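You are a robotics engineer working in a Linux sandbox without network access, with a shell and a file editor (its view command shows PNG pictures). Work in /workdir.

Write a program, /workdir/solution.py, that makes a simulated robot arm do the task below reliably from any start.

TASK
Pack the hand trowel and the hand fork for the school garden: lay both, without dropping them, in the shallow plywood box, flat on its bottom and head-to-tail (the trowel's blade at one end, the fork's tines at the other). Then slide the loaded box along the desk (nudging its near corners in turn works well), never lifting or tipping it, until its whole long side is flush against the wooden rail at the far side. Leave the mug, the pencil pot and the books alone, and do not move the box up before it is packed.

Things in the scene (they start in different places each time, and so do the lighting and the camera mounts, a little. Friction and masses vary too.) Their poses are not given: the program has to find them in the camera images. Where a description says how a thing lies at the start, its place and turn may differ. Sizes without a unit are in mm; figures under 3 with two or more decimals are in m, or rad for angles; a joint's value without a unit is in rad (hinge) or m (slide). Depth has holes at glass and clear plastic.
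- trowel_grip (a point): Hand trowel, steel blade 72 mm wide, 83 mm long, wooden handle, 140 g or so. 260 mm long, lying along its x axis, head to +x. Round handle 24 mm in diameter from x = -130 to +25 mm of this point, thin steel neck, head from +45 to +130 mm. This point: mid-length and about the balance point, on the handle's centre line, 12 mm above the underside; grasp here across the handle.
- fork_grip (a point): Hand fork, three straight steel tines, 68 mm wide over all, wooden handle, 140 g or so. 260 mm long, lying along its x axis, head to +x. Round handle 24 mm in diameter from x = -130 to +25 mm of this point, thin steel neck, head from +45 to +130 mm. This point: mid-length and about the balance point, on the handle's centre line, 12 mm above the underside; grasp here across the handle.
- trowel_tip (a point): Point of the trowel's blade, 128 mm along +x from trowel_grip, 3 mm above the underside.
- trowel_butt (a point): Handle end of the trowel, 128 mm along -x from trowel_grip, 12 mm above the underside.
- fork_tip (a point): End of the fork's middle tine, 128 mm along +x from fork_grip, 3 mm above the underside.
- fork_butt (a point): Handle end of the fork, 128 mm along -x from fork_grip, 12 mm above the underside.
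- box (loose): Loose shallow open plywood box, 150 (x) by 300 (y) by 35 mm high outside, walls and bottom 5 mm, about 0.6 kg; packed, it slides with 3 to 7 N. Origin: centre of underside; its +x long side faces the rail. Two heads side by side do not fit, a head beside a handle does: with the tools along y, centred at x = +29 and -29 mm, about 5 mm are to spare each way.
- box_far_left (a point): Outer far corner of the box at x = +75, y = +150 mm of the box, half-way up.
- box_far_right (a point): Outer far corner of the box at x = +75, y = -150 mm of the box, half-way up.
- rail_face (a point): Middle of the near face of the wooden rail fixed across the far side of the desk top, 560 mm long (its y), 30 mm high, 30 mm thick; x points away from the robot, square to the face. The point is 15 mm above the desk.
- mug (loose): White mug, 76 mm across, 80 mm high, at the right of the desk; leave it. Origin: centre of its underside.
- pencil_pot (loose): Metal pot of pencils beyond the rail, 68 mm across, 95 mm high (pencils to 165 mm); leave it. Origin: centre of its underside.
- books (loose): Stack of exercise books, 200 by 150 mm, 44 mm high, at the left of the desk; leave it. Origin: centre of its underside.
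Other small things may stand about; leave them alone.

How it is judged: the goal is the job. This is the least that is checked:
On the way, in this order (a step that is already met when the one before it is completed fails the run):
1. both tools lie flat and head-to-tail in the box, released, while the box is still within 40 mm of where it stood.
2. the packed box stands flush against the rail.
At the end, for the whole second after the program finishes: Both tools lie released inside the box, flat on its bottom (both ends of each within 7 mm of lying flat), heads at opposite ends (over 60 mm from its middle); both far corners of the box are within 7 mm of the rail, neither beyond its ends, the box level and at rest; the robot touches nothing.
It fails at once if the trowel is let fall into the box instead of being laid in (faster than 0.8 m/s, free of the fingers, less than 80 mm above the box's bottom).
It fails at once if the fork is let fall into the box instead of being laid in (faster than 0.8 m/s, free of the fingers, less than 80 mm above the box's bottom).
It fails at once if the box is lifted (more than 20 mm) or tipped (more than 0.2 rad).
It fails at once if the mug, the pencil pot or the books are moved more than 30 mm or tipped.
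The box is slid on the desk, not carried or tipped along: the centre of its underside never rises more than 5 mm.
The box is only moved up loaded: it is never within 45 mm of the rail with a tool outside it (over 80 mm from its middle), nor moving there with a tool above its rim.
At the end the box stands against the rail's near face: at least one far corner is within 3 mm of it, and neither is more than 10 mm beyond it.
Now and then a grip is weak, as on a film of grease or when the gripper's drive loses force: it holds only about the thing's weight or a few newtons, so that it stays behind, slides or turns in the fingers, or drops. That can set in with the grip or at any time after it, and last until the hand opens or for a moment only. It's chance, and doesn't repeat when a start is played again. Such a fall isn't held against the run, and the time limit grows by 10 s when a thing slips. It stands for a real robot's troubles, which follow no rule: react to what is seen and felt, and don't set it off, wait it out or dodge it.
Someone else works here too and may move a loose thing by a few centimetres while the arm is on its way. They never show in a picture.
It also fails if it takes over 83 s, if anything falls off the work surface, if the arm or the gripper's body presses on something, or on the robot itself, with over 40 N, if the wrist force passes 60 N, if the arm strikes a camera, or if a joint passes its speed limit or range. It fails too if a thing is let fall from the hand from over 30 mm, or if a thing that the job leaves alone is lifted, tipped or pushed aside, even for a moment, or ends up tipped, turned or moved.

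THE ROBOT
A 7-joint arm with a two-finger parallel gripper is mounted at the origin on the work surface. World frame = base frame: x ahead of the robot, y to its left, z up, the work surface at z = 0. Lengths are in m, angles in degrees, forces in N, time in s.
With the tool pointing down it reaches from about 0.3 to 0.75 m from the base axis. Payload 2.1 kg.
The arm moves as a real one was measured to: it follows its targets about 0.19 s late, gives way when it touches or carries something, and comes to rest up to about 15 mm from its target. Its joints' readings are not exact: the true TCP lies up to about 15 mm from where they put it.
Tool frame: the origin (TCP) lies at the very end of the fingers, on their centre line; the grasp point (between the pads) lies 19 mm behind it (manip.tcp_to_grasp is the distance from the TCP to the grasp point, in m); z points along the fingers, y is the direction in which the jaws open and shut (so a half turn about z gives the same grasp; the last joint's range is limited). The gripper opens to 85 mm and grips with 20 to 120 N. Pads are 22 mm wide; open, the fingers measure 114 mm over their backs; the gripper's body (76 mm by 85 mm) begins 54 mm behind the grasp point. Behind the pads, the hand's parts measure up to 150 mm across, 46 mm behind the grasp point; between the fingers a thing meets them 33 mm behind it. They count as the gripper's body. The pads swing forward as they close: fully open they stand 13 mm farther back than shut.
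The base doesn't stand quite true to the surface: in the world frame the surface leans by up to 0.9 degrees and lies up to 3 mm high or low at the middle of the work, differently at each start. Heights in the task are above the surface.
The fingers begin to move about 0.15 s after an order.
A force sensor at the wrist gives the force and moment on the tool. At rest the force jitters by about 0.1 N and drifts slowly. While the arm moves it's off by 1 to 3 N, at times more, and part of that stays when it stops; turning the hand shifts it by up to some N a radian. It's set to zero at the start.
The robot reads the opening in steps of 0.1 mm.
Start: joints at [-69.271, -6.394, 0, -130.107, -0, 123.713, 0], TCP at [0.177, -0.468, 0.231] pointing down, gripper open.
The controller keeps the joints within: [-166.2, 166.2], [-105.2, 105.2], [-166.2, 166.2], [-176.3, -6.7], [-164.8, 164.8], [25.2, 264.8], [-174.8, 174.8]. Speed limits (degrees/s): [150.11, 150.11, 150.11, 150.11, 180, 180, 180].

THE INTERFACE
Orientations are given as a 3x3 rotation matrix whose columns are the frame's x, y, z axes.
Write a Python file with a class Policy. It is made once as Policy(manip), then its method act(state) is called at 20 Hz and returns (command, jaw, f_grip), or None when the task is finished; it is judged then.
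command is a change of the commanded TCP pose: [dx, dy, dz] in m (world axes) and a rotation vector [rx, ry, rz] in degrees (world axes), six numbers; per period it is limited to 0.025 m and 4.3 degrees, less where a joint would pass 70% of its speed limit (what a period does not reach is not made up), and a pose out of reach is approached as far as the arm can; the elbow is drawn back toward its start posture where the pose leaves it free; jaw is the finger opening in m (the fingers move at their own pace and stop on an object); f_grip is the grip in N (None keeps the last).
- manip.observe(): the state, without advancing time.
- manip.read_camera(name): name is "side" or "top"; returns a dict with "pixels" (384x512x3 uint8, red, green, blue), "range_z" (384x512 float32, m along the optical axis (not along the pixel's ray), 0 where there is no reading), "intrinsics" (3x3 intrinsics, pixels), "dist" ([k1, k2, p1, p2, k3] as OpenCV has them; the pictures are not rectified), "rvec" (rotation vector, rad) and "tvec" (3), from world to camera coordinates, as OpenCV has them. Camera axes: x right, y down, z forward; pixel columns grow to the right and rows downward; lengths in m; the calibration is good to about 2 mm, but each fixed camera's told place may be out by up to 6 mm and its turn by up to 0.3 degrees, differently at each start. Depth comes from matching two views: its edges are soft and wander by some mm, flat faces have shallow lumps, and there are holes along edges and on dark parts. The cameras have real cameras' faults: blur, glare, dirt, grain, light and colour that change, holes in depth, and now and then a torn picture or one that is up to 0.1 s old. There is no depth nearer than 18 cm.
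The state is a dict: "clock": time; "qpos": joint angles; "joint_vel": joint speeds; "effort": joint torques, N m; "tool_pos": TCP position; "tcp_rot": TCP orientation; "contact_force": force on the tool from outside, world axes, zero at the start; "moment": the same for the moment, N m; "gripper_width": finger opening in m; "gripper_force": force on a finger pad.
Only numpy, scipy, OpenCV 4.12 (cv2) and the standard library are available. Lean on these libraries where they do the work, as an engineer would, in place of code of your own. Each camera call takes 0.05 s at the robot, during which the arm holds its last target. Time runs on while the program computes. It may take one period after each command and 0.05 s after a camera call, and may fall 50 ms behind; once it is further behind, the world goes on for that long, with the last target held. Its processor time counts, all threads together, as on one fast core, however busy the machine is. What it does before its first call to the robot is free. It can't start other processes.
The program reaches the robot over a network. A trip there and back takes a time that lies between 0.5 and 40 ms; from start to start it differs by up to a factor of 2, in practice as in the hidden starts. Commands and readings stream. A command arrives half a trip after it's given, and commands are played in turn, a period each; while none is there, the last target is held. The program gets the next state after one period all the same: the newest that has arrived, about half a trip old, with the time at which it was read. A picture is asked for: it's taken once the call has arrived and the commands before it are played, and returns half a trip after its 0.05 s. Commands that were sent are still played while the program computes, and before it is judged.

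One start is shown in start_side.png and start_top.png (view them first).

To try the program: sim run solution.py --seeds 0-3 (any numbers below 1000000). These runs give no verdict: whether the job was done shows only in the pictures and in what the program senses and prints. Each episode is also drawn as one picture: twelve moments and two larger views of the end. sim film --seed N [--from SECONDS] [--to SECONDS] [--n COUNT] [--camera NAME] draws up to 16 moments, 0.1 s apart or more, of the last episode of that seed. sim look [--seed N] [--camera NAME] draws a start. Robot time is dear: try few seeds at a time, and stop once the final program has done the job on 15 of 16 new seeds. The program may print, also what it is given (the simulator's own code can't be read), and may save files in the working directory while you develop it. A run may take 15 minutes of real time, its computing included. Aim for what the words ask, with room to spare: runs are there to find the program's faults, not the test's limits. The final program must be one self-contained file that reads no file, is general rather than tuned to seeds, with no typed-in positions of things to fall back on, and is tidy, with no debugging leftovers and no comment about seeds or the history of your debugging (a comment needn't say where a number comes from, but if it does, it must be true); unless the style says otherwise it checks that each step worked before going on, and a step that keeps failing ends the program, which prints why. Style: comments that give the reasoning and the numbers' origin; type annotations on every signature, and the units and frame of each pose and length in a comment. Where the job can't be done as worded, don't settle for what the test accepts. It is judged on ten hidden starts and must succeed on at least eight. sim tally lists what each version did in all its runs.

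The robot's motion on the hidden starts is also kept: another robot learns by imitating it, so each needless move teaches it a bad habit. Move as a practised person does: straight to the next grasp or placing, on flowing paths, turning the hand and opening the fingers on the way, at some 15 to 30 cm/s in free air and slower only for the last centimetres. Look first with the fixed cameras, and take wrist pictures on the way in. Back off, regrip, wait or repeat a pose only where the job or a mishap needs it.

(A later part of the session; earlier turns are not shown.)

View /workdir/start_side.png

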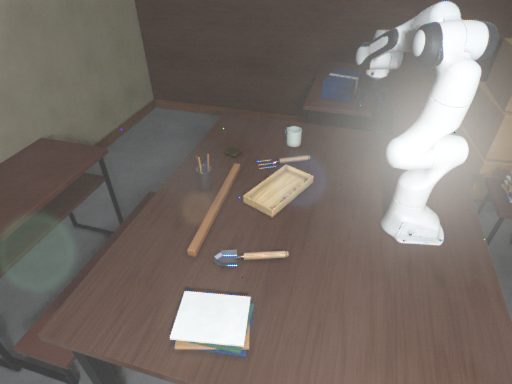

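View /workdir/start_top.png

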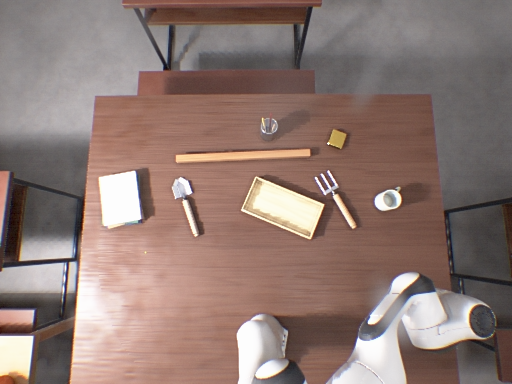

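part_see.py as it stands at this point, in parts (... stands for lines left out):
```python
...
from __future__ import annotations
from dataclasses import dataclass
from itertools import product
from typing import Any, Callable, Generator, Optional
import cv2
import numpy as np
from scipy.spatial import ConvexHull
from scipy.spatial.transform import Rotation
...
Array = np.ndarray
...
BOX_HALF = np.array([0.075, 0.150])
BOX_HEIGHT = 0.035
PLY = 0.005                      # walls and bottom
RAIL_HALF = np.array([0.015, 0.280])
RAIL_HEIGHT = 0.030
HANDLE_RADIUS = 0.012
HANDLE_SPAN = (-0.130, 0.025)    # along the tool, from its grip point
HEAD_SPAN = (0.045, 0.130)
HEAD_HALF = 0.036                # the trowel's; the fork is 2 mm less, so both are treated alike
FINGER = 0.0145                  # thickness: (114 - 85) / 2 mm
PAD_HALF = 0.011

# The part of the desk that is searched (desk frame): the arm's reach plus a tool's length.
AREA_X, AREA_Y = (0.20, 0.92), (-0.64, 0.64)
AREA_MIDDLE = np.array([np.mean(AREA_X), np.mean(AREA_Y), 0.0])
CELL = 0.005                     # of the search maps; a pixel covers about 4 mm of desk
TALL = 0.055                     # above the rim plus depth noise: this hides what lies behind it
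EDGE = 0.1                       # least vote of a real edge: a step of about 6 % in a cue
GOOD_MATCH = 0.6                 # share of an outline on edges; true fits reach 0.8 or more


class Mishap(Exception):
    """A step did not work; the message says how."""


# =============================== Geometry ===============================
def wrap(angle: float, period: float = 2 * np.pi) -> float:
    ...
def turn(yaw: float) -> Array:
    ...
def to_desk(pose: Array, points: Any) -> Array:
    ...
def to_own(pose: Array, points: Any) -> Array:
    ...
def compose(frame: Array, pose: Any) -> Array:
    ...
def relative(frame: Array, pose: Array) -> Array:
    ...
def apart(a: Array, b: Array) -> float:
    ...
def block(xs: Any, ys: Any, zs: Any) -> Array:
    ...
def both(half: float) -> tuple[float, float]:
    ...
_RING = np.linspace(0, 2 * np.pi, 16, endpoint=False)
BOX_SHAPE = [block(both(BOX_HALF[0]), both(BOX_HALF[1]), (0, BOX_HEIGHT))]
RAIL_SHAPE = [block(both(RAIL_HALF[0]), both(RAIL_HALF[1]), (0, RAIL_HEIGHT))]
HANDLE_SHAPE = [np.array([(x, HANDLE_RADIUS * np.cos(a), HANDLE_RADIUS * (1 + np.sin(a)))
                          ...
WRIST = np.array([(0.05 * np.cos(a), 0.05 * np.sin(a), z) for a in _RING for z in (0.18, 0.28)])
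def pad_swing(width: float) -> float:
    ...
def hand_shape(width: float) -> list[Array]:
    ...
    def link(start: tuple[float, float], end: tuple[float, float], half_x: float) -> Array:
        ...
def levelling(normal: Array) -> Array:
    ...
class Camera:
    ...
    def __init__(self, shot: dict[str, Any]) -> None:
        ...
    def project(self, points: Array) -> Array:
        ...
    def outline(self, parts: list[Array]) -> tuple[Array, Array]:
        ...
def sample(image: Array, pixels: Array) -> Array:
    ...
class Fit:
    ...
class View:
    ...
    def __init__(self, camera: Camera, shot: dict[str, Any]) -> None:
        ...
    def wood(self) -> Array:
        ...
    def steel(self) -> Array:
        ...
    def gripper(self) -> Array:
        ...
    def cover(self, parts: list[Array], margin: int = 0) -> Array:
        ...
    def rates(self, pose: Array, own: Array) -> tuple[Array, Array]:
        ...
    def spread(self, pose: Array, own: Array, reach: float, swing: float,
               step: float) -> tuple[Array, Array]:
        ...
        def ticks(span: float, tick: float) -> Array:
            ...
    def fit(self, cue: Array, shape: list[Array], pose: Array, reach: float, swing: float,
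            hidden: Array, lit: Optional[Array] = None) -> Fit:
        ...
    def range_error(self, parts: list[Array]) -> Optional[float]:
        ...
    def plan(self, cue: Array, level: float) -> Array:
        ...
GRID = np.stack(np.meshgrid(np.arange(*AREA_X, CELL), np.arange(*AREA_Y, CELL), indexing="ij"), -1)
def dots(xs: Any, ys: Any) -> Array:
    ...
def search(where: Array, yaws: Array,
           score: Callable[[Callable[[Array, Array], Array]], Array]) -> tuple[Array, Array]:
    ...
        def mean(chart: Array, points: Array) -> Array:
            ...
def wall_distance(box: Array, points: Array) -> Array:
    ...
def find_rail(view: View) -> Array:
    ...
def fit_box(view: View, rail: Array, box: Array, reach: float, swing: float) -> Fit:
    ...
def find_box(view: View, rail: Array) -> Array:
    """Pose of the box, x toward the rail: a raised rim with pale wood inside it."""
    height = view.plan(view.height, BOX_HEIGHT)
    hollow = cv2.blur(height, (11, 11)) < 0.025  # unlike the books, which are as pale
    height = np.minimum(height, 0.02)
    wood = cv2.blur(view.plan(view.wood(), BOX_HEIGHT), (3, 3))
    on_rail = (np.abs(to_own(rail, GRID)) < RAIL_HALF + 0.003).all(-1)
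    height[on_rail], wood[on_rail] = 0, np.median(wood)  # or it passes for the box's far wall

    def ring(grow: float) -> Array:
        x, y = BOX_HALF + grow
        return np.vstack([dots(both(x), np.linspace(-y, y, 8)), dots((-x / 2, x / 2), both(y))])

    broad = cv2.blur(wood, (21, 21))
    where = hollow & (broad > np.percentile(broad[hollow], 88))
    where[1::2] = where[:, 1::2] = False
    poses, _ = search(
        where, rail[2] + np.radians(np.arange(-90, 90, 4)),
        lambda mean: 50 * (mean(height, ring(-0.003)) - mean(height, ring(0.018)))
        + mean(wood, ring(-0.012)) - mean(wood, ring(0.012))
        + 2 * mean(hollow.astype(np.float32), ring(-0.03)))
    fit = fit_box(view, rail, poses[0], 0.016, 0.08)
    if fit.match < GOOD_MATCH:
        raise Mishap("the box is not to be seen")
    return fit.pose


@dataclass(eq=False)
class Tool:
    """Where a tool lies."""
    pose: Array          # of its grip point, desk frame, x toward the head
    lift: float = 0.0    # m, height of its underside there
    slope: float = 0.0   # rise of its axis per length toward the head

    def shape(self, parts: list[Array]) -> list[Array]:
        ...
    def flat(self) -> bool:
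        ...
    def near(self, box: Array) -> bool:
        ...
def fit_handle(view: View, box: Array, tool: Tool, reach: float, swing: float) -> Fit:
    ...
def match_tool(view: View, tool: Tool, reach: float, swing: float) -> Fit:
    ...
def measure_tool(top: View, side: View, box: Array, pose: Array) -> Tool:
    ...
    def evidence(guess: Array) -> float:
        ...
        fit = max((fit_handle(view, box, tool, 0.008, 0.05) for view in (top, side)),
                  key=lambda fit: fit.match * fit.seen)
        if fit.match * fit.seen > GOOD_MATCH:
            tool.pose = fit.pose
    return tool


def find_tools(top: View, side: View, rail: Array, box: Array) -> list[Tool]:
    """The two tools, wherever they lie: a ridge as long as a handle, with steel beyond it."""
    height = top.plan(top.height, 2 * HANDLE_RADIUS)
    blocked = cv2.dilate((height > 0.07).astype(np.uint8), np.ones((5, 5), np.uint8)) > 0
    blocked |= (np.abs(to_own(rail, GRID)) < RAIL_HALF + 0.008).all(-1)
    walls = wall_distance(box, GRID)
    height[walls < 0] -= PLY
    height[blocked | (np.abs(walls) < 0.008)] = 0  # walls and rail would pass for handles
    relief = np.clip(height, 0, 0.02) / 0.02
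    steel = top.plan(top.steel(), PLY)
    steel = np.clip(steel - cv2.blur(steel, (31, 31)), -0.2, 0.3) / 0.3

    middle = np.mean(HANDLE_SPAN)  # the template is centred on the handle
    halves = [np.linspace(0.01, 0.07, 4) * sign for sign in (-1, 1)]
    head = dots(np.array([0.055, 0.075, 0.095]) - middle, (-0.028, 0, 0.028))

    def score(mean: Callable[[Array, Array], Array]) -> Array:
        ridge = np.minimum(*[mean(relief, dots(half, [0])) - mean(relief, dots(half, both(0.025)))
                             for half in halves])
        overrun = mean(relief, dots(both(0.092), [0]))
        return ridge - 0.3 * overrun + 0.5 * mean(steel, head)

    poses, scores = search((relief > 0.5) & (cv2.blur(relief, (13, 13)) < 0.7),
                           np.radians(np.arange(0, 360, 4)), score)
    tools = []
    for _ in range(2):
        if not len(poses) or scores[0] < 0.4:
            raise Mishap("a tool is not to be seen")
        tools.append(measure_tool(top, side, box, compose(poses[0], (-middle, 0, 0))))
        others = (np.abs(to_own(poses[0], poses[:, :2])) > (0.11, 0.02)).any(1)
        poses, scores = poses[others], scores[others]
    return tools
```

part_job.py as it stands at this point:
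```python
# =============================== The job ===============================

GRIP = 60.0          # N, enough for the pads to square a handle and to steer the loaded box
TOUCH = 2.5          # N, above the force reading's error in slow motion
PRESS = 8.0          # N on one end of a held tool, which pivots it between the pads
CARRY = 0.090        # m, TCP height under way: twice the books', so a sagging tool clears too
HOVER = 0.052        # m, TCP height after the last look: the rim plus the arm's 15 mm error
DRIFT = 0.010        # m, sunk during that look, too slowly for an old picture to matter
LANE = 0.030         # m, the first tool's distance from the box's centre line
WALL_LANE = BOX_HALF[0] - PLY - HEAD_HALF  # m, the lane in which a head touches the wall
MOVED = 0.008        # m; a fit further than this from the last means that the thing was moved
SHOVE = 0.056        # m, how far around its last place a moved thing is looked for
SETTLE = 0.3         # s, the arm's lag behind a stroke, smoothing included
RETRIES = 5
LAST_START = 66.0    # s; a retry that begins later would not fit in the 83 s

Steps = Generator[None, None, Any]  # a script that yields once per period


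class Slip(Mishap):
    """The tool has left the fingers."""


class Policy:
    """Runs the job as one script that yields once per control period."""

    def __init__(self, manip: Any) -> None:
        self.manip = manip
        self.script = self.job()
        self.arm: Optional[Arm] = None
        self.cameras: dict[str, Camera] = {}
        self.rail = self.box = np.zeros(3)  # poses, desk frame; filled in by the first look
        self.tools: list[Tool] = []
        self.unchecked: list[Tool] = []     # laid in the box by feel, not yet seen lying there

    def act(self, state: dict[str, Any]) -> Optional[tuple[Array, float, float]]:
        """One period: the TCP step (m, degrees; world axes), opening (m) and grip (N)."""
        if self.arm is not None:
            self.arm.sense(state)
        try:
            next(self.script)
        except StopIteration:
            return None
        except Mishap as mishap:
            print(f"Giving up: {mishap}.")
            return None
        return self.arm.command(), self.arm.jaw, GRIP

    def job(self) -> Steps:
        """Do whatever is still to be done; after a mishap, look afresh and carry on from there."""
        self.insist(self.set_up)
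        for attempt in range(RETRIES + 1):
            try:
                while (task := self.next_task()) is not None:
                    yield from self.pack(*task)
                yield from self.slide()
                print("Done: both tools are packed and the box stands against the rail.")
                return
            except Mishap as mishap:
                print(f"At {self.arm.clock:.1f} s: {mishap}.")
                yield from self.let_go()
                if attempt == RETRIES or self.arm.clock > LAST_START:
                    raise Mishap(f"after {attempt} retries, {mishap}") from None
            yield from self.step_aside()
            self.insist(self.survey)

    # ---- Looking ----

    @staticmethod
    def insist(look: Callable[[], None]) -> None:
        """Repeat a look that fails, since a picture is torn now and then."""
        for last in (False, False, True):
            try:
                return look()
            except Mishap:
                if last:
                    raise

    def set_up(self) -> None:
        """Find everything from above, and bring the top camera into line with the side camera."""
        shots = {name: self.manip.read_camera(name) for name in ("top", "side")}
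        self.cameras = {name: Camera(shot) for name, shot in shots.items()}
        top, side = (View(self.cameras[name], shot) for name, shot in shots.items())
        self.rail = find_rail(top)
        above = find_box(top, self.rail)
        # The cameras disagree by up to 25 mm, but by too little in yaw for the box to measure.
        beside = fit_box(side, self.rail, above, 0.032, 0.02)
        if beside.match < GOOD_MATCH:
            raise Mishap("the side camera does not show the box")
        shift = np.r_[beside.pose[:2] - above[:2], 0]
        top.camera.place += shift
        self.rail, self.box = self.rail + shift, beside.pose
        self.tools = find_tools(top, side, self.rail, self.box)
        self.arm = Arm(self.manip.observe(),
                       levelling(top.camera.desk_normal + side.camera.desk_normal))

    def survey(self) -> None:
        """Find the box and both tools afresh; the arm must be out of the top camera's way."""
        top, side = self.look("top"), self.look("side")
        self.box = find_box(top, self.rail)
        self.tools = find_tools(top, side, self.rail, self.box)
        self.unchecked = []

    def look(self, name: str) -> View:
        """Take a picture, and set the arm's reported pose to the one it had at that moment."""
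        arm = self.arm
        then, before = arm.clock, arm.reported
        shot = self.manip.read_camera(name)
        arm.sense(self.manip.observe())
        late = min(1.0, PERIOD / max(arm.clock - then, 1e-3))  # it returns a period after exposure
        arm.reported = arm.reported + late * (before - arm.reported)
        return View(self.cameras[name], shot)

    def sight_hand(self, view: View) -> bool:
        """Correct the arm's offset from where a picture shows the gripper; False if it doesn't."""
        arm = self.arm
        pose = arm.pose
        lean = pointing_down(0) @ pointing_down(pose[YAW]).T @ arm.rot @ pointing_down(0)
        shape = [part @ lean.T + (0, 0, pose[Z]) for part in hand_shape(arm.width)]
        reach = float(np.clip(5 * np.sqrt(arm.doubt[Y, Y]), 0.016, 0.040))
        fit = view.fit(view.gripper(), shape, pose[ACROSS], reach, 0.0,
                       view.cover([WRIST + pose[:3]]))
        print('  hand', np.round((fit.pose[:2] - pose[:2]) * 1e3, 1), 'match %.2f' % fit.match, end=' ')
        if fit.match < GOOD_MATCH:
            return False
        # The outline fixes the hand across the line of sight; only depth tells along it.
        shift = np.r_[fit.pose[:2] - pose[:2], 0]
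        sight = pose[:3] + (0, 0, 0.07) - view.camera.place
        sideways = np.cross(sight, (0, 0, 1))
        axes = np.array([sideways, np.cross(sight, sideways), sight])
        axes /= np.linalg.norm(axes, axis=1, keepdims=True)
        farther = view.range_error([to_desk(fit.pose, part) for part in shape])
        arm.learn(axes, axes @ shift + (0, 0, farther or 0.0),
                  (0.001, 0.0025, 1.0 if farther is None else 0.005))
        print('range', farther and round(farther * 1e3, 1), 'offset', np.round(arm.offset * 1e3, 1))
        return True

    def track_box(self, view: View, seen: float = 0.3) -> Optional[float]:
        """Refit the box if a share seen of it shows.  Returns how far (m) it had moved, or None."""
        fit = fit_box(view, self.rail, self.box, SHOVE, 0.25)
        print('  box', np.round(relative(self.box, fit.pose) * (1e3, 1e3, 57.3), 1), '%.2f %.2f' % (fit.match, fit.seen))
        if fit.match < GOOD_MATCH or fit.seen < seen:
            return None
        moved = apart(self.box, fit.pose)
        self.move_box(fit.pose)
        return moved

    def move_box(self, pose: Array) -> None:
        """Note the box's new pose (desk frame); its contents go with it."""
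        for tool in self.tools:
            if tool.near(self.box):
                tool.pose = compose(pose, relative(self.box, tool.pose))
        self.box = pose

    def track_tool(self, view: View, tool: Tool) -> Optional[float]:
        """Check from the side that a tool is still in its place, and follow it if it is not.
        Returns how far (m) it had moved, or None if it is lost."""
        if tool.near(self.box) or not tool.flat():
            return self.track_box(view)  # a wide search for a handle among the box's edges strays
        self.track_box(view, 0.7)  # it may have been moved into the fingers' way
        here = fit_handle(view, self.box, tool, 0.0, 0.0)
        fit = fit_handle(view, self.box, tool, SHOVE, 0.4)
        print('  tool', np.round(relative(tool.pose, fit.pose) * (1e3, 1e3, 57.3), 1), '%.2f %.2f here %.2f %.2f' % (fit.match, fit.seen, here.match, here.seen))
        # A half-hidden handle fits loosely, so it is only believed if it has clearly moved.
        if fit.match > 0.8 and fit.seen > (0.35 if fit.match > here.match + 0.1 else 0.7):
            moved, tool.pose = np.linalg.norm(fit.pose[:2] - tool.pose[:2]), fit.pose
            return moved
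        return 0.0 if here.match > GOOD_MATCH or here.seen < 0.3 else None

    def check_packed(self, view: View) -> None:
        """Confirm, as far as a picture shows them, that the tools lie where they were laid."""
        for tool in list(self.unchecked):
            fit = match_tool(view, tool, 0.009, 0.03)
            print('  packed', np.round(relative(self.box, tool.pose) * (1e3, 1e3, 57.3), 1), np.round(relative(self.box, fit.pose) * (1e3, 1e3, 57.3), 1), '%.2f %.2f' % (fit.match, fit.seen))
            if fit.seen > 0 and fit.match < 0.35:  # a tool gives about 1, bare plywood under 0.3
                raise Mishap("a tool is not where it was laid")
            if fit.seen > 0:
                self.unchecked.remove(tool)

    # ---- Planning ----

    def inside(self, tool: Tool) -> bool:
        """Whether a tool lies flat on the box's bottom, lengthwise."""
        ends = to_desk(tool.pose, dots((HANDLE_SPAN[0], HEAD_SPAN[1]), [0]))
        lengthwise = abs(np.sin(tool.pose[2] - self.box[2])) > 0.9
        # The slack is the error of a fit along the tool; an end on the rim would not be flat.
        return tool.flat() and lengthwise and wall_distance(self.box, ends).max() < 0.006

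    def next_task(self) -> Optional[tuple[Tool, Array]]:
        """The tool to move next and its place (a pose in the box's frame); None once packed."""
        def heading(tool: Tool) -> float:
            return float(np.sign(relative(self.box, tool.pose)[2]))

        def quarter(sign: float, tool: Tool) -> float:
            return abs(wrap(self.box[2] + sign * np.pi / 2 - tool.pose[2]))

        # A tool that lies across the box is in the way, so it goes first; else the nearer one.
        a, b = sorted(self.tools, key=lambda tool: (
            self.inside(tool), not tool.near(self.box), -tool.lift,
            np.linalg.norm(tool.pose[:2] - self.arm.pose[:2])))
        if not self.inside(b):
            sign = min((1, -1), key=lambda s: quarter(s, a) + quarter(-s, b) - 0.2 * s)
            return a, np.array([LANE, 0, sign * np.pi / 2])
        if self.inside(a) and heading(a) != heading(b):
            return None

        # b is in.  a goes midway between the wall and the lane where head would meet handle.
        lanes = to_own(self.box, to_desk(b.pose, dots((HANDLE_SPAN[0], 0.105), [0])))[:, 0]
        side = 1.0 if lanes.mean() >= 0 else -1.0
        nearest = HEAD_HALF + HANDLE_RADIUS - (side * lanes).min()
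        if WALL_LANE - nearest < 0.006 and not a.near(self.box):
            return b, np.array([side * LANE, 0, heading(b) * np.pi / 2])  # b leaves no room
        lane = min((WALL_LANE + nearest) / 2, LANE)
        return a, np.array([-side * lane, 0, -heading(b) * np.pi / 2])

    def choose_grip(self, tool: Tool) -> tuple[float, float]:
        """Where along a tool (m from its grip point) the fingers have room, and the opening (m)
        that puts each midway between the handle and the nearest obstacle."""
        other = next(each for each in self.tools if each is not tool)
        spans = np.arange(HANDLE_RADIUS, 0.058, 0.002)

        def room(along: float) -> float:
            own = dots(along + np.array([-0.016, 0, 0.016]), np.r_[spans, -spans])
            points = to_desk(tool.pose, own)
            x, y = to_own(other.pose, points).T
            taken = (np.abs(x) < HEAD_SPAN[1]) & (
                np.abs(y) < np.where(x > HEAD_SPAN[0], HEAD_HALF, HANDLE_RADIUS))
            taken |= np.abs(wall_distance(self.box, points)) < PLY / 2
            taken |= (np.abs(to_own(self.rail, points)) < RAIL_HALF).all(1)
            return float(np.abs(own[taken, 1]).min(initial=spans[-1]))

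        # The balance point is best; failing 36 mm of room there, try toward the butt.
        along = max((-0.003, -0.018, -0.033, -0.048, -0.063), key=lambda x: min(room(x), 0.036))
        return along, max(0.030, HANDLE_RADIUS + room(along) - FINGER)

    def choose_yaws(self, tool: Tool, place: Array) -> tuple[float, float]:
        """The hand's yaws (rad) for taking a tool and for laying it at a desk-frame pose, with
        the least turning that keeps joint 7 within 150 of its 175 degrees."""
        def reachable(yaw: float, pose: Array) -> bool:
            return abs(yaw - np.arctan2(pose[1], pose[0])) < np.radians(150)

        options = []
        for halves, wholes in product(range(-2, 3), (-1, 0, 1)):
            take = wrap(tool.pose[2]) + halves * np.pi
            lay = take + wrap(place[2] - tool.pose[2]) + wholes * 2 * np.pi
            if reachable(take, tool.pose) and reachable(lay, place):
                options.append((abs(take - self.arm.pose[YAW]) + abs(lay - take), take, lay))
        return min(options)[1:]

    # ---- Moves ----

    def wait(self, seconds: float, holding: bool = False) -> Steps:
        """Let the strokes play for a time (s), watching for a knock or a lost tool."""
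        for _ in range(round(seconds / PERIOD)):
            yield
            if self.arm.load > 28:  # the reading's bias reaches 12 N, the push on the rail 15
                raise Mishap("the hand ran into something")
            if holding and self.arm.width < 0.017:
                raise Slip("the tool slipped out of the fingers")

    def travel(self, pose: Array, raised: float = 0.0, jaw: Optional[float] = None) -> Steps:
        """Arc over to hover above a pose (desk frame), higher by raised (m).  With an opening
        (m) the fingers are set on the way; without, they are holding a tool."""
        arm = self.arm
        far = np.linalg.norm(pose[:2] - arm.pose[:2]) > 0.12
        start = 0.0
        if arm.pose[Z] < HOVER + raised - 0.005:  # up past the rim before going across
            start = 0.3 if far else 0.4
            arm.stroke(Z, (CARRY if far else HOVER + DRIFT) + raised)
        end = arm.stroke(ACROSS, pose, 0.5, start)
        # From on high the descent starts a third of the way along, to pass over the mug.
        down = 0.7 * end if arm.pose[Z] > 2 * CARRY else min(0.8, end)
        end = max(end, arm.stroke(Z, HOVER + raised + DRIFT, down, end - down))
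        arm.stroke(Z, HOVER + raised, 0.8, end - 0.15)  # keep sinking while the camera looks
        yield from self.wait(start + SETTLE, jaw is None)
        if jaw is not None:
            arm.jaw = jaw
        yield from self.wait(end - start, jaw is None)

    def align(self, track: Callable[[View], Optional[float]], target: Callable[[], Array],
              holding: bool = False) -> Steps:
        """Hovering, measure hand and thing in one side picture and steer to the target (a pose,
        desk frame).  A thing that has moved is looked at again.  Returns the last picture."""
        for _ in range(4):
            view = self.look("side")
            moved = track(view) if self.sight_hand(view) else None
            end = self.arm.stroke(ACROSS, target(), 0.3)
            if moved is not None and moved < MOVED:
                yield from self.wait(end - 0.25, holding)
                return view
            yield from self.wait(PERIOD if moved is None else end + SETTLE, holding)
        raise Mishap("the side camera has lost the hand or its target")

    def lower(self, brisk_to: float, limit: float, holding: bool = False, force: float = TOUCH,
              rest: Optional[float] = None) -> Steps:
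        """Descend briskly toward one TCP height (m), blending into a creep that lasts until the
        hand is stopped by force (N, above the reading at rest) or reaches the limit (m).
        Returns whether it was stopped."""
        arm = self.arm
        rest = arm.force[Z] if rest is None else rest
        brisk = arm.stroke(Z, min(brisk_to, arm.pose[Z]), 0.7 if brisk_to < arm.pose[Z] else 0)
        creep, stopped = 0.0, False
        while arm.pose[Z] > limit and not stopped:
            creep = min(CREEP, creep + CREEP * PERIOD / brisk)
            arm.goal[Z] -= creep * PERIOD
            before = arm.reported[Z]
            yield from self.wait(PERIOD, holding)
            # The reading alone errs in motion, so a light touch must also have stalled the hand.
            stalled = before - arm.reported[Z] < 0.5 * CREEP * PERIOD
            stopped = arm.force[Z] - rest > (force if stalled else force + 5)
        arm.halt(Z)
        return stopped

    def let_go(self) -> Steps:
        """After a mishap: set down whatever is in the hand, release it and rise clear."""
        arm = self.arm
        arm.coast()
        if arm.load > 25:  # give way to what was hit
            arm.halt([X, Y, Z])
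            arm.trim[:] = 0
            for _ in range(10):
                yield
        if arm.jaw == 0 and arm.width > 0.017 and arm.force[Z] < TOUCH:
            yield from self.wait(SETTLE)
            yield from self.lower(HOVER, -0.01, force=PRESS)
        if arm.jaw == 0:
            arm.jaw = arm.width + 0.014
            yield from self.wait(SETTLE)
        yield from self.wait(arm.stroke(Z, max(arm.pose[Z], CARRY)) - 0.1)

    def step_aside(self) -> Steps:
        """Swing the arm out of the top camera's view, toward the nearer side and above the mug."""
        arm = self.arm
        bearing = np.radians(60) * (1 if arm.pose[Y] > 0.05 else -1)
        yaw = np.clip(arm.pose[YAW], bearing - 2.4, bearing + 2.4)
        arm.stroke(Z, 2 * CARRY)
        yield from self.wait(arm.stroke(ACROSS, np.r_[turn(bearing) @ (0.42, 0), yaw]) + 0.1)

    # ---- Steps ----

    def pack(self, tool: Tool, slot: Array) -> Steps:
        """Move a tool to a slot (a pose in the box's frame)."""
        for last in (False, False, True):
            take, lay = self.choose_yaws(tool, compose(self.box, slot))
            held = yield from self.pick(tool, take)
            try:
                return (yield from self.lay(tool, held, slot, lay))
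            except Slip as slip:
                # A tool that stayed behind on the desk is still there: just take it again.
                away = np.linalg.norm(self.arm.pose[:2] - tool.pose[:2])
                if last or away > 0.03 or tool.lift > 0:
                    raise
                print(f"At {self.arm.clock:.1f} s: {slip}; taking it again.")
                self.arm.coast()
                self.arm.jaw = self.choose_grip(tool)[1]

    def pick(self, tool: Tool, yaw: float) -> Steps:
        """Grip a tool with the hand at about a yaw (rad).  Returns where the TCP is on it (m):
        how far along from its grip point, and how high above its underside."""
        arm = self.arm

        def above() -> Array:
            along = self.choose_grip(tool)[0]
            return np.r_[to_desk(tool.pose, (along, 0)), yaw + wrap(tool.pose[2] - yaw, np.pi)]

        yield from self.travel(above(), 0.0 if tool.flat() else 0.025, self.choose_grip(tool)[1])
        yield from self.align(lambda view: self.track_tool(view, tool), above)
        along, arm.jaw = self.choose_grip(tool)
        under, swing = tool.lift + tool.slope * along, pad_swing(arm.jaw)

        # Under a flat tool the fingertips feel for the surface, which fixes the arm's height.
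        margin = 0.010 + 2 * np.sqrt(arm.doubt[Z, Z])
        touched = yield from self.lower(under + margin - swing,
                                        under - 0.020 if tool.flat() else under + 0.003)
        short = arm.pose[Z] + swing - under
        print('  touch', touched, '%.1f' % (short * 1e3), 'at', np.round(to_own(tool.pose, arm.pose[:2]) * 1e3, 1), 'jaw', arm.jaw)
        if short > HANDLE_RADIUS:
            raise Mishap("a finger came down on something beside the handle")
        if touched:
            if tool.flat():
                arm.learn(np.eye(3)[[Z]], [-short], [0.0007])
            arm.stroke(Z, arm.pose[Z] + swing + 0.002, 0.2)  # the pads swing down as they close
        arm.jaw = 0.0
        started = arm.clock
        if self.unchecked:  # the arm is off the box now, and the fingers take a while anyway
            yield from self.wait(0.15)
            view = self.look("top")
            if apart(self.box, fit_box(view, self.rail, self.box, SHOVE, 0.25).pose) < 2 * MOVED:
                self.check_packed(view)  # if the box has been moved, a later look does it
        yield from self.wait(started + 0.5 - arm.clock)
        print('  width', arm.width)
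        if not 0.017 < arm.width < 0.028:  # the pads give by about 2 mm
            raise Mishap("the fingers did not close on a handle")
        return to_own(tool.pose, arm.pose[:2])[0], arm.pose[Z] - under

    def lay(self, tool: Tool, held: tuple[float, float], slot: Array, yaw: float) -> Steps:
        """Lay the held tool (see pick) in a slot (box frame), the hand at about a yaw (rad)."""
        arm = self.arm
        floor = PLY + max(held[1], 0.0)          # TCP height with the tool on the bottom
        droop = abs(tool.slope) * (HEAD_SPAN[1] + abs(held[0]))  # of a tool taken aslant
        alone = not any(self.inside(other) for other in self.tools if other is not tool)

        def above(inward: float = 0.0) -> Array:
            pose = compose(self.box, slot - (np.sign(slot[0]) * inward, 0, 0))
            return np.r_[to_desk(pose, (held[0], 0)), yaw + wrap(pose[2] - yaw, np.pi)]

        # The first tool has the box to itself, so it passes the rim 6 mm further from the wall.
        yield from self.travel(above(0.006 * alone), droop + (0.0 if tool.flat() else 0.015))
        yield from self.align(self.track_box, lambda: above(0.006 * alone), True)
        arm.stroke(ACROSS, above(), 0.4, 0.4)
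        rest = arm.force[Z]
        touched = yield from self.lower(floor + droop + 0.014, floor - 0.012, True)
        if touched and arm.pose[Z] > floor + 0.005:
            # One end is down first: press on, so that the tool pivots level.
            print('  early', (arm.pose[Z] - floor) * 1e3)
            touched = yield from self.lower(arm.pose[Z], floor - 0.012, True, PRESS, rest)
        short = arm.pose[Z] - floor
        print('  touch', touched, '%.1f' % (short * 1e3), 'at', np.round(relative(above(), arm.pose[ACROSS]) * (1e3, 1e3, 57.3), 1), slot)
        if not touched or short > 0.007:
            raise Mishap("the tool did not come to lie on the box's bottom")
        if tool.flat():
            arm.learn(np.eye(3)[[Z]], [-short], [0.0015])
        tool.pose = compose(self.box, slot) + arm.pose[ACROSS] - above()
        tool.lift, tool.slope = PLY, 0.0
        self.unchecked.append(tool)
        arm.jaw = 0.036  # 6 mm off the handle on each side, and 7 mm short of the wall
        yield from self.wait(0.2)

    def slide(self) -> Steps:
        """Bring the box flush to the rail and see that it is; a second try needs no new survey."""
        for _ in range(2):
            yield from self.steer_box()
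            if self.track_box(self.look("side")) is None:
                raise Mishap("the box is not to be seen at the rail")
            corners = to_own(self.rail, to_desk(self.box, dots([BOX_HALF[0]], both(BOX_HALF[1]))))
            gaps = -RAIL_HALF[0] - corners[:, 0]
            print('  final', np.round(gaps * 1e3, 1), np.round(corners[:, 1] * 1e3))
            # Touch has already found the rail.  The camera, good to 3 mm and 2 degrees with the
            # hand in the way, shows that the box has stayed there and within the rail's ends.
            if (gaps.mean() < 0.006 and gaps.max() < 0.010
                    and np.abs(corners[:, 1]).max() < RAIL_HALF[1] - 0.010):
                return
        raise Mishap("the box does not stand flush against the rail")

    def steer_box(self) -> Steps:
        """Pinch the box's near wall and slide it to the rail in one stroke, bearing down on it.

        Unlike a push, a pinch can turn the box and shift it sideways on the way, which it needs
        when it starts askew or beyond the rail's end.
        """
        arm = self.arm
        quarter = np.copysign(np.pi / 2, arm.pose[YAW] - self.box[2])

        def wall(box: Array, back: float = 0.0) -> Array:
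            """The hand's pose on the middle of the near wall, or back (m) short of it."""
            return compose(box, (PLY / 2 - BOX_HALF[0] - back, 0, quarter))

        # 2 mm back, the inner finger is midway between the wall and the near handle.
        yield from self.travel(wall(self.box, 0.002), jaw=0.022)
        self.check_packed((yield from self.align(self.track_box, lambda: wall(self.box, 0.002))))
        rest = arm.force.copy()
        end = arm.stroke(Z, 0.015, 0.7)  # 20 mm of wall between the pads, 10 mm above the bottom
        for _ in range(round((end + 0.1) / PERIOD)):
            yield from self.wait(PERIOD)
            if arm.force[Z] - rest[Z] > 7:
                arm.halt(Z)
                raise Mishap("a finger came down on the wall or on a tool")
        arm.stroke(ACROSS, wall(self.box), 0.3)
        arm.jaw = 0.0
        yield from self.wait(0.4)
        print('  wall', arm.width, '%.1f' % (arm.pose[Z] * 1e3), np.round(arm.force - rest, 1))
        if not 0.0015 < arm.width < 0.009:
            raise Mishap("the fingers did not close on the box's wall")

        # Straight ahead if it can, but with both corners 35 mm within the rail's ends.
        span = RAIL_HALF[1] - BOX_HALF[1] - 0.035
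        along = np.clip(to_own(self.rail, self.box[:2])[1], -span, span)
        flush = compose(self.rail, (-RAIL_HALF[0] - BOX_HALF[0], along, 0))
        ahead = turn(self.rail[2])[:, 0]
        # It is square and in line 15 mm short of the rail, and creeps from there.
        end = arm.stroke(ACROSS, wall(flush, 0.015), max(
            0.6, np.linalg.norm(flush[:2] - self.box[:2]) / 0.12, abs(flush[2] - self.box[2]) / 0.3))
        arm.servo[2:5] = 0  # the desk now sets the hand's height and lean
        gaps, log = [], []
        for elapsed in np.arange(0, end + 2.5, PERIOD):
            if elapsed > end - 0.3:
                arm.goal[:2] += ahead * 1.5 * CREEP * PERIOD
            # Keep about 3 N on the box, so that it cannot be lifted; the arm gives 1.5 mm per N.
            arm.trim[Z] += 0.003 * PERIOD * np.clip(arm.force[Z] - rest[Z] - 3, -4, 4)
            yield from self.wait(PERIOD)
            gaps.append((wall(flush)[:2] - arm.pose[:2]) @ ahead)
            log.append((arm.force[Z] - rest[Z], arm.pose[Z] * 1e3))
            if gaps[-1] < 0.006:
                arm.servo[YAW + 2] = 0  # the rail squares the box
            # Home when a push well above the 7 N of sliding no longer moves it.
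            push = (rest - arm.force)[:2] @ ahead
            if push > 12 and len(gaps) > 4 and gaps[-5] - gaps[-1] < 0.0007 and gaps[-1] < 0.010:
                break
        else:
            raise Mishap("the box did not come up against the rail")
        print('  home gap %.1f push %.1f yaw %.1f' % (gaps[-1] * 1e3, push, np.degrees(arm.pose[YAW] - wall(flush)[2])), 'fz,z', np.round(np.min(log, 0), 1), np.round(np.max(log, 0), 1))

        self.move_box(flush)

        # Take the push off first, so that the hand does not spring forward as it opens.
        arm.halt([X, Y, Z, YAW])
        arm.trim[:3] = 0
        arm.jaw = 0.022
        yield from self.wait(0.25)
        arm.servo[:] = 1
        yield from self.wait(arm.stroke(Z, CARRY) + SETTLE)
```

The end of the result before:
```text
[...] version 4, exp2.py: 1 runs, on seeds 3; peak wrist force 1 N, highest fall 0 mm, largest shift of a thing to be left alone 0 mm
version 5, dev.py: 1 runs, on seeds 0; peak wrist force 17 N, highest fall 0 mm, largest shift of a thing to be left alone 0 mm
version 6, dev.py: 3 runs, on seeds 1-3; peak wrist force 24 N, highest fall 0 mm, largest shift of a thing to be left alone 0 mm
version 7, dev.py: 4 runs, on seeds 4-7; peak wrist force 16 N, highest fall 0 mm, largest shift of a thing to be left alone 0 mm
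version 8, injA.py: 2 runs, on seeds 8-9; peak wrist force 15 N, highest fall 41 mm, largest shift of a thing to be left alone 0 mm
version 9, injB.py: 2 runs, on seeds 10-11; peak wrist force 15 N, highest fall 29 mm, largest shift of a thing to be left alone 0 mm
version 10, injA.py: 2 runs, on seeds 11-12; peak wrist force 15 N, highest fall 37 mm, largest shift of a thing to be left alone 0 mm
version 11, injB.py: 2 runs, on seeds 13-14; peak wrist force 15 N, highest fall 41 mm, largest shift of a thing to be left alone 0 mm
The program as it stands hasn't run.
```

```bash
cd /workdir && cat t16.py lib.py; ls data
```

```text
exec(open('lib.py').read())
V=list(views(int(sys.argv[1])));out=[]
for i,(k,nm,f,st,a,v) in enumerate(V[:-2]):
    if nm=='top' and V[i+1][1]=='side' and V[i+1][3]['clock']-st['clock']<.3:
        ts=V[i+2][4]['tools']
        for x in V[i:i+2]: out.append(crop(x[2],x[5],[(Tool(*t).shape(HANDLE_SHAPE),t[0],(0,0,255)) for t in ts],a['box'],5,40,56))
sheet(out[::2]+out[1::2],len(out)//2)
import pickle,sys
exec(open('part_see.py').read().replace("    print('  measure'","    0 and print('  measure'"));exec(open('dbg.py').read().split('\n',1)[1])
np.set_printoptions(precision=1,suppress=True,linewidth=200)
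U=np.array([1e3,1e3,57.3])
def views(n):
    log,pics=pickle.load(open(f'data/run{n}.pkl','rb'))
    cams={p[0]:Camera(p[1]) for p in pics[:2]}
    for k,(nm,f,st,a) in enumerate(pics):
        if a is None: continue
        cams[nm].rot,cams[nm].place=a['cam']
        yield k,nm,f,st,a,View(cams[nm],f)
def sheet(out,w,name='t'):
    while len(out)%w: out.append(out[0]*0)
    cv2.imwrite(f'pics/{name}.png',np.vstack([np.hstack(out[i:i+w]) for i in range(0,len(out),w)]))
def crop(f,v,it,p,z=5,h=34,w=46):
    u=v.camera.project(np.r_[p[:2],0]).astype(int);return draw(f,v.camera,it,(u[1]-h,u[1]+h,u[0]-w,u[0]+w),z)
P.npy
P2.npy
cap0.pkl
cap1.pkl
cap2.pkl
cap3.pkl
cap4.pkl
cap5.pkl
cap6.pkl
cap7.pkl
e1_0.pkl
e2_0.pkl
run0.pkl
run1.pkl
run10.pkl
run11.pkl
run12.pkl
run13.pkl
run14.pkl
run15.pkl
run2.pkl
run3.pkl
run4.pkl
run5.pkl
run6.pkl
run7.pkl
run8.pkl
run9.pkl
```

```bash
cd /workdir && python3 - <<'E'
s=open('part_see.py').read()
s=s.replace('''    slope: float = 0.0   # rise of its axis per length toward the head
''','''    slope: float = 0.0   # rise of its axis per length toward the head
    laid: bool = False   # felt to lie on the box's bottom, and not handled since
''')
s=s.replace('''def find_tools(top: View, side: View, rail: Array, box: Array) -> list[Tool]:
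    """The two tools, wherever they lie: a ridge as long as a handle, with steel beyond it."""
''','''def find_tools(top: View, side: View, rail: Array, box: Array, known: list[Tool]) -> list[Tool]:
    """Both tools: those already known and the rest, wherever they lie.  A tool shows from above
    as a ridge as long as a handle, with steel beyond it."""
''')
s=s.replace('''    relief = np.clip(height, 0, 0.02) / 0.02
''','''    middle = np.mean(HANDLE_SPAN)  # the template is centred on the handle
    for tool in known:  # take its handle away, which leaves whatever lies beside or across it
        own = np.abs(to_own(tool.pose, GRID) - (middle, 0))
        height[(own < (np.ptp(HANDLE_SPAN) / 2, HANDLE_RADIUS + CELL)).all(-1)] -= 2 * HANDLE_RADIUS
    relief = np.clip(height, 0, 0.02) / 0.02
''')
s=s.replace('''    middle = np.mean(HANDLE_SPAN)  # the template is centred on the handle
    halves''','''    halves''')
s=s.replace('''    tools = []
    for _ in range(2):
        if not len(poses)''','''    tools = list(known)
    while len(tools) < 2:
        if not len(poses)''')
s=s.replace('''GOOD_MATCH = 0.6                 # share of an outline on edges; true fits reach 0.8 or more
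''','''GOOD_MATCH = 0.6                 # share of an outline on edges; true fits reach 0.7 to 1
PRESENT = 0.35                   # of match_tool: a tool gives about 1, bare plywood under 0.3
''')
open('part_see.py','w').write(s)
s=open('part_job.py').read()
s=s.replace("self.tools = find_tools(top, side, self.rail, self.box)\n        self.arm","self.tools = find_tools(top, side, self.rail, self.box, [])\n        self.arm")
s=s.replace('''        self.box = find_box(top, self.rail)
        self.tools = find_tools(top, side, self.rail, self.box)
''','''        self.move_box(find_box(top, self.rail))
        # A tool that was laid by touch is only confirmed: another lying close by would mislead
        # a search for it.
        known = []
        for tool in self.tools:
            if tool.laid and (fit := match_tool(top, tool, 0.012, 0.06)).match > 1.5 * PRESENT:
                tool.pose = fit.pose
                known.append(tool)
        self.tools = find_tools(top, side, self.rail, self.box, known)
''')
s=s.replace("if fit.seen > 0 and fit.match < 0.35:  # a tool gives about 1, bare plywood under 0.3\n","if fit.seen > 0 and fit.match < PRESENT:\n")
s=s.replace('''        arm.jaw = 0.0
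        started''','''        arm.jaw, tool.laid = 0.0, False
        started''')
s=s.replace("tool.lift, tool.slope = PLY, 0.0\n","tool.lift, tool.slope, tool.laid = PLY, 0.0, True\n")
open('part_job.py','w').write(s)
E
cat > t17.py <<'E'
exec(open('lib.py').read())
out=[]
for n in map(int,sys.argv[1:]):
  V=list(views(n))
  for i,(k,nm,f,st,a,v) in enumerate(V[:-2]):
    if nm=='top' and V[i+1][1]=='side' and V[i+1][3]['clock']-st['clock']<.3:
        side=V[i+1][5]
        try: box=find_box(v,a['rail'])
        except Mishap as e: print(n,e); continue
        if i==0 or not hasattr(sys,'k%d'%n): setattr(sys,'k%d'%n,[(relative(a['box'],t[0])) for t in a['tools'] if t[1]==PLY])
        known=[]
        for r in getattr(sys,'k%d'%n):
            t=Tool(compose(box,r),PLY); fit=match_tool(v,t,.012,.06); print(n,st['clock'],'known',fit.match,fit.seen,relative(box,fit.pose)*U,r*U)
            if fit.match>1.5*PRESENT: t.pose=fit.pose; known.append(t)
        try: ts=find_tools(v,side,a['rail'],box,known)
        except Mishap as e: print(n,e); ts=known
        print([(relative(box,t.pose)*U,round(t.lift,3),round(t.slope,2)) for t in ts])
        out.append(crop(f,v,[(t.shape(HANDLE_SHAPE),t.pose,(0,0,255)) for t in ts]+[([block((.045,.046),both(.036),[t.lift])],t.pose,(255,0,0)) for t in ts],box,5,50,60))
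sheet(out,3)
E
python3 t17.py 10 11 12 13 14 15
```

View /workdir/pics/t.png

```text
  ends 1.16 0.89
  ends 1.26 0.73
[(array([17.4, -9. , 86.1]), 0.005, 0.0), (array([  1.6, 364.9,  14.8]), 0.0, 0.0)]
  ends 2.32 1.05
  ends 1.61 0.9
[(array([-132.5,  390. ,   35.5]), 0.0, 0.0), (array([  8.2,  -8.2, -82.8]), 0.005, 0.0)]
14 19.5 known 0.5833929078154529 1.0 [30.4  2.5 90. ] [30.5 -0.7 89.5]
  ends 0.89 0.19
[(array([30.4,  2.5, 90. ]), 0.005, 0.0), (array([  -4.1,  109.6, -100.3]), np.float64(0.031), np.float64(-0.14))]
15 18.0417 known 0.6612378349749458 1.0 [ 31.9   0.5 -90.4] [ 29.9  -0.5 -89.5]
  ends 1.57 0.91
[(array([ 31.9,   0.5, -90.4]), 0.005, 0.0), (array([  5.7, 112.8,  82.3]), np.float64(0.022), np.float64(0.14))]
15 29.6917 known 0.7016317138137919 1.0 [ 33.9   1.6 -89.9] [ 29.9  -0.5 -89.5]
  ends 1.49 0.95
[(array([ 33.9,   1.6, -89.9]), 0.005, 0.0), (array([50. , -0. , 90.2]), np.float64(0.025), np.float64(0.11))]
15 40.2 known 0.6497862385585902 1.0 [ 31.9  -1.5 -90.4] [ 29.9  -0.5 -89.5]
  ends 1.82 0.89
[(array([ 31.9,  -1.5, -90.4]), 0.005, 0.0), (array([-3.6,  5.2, 99.2]), np.float64(0.011), np.float64(-0.04))]
```

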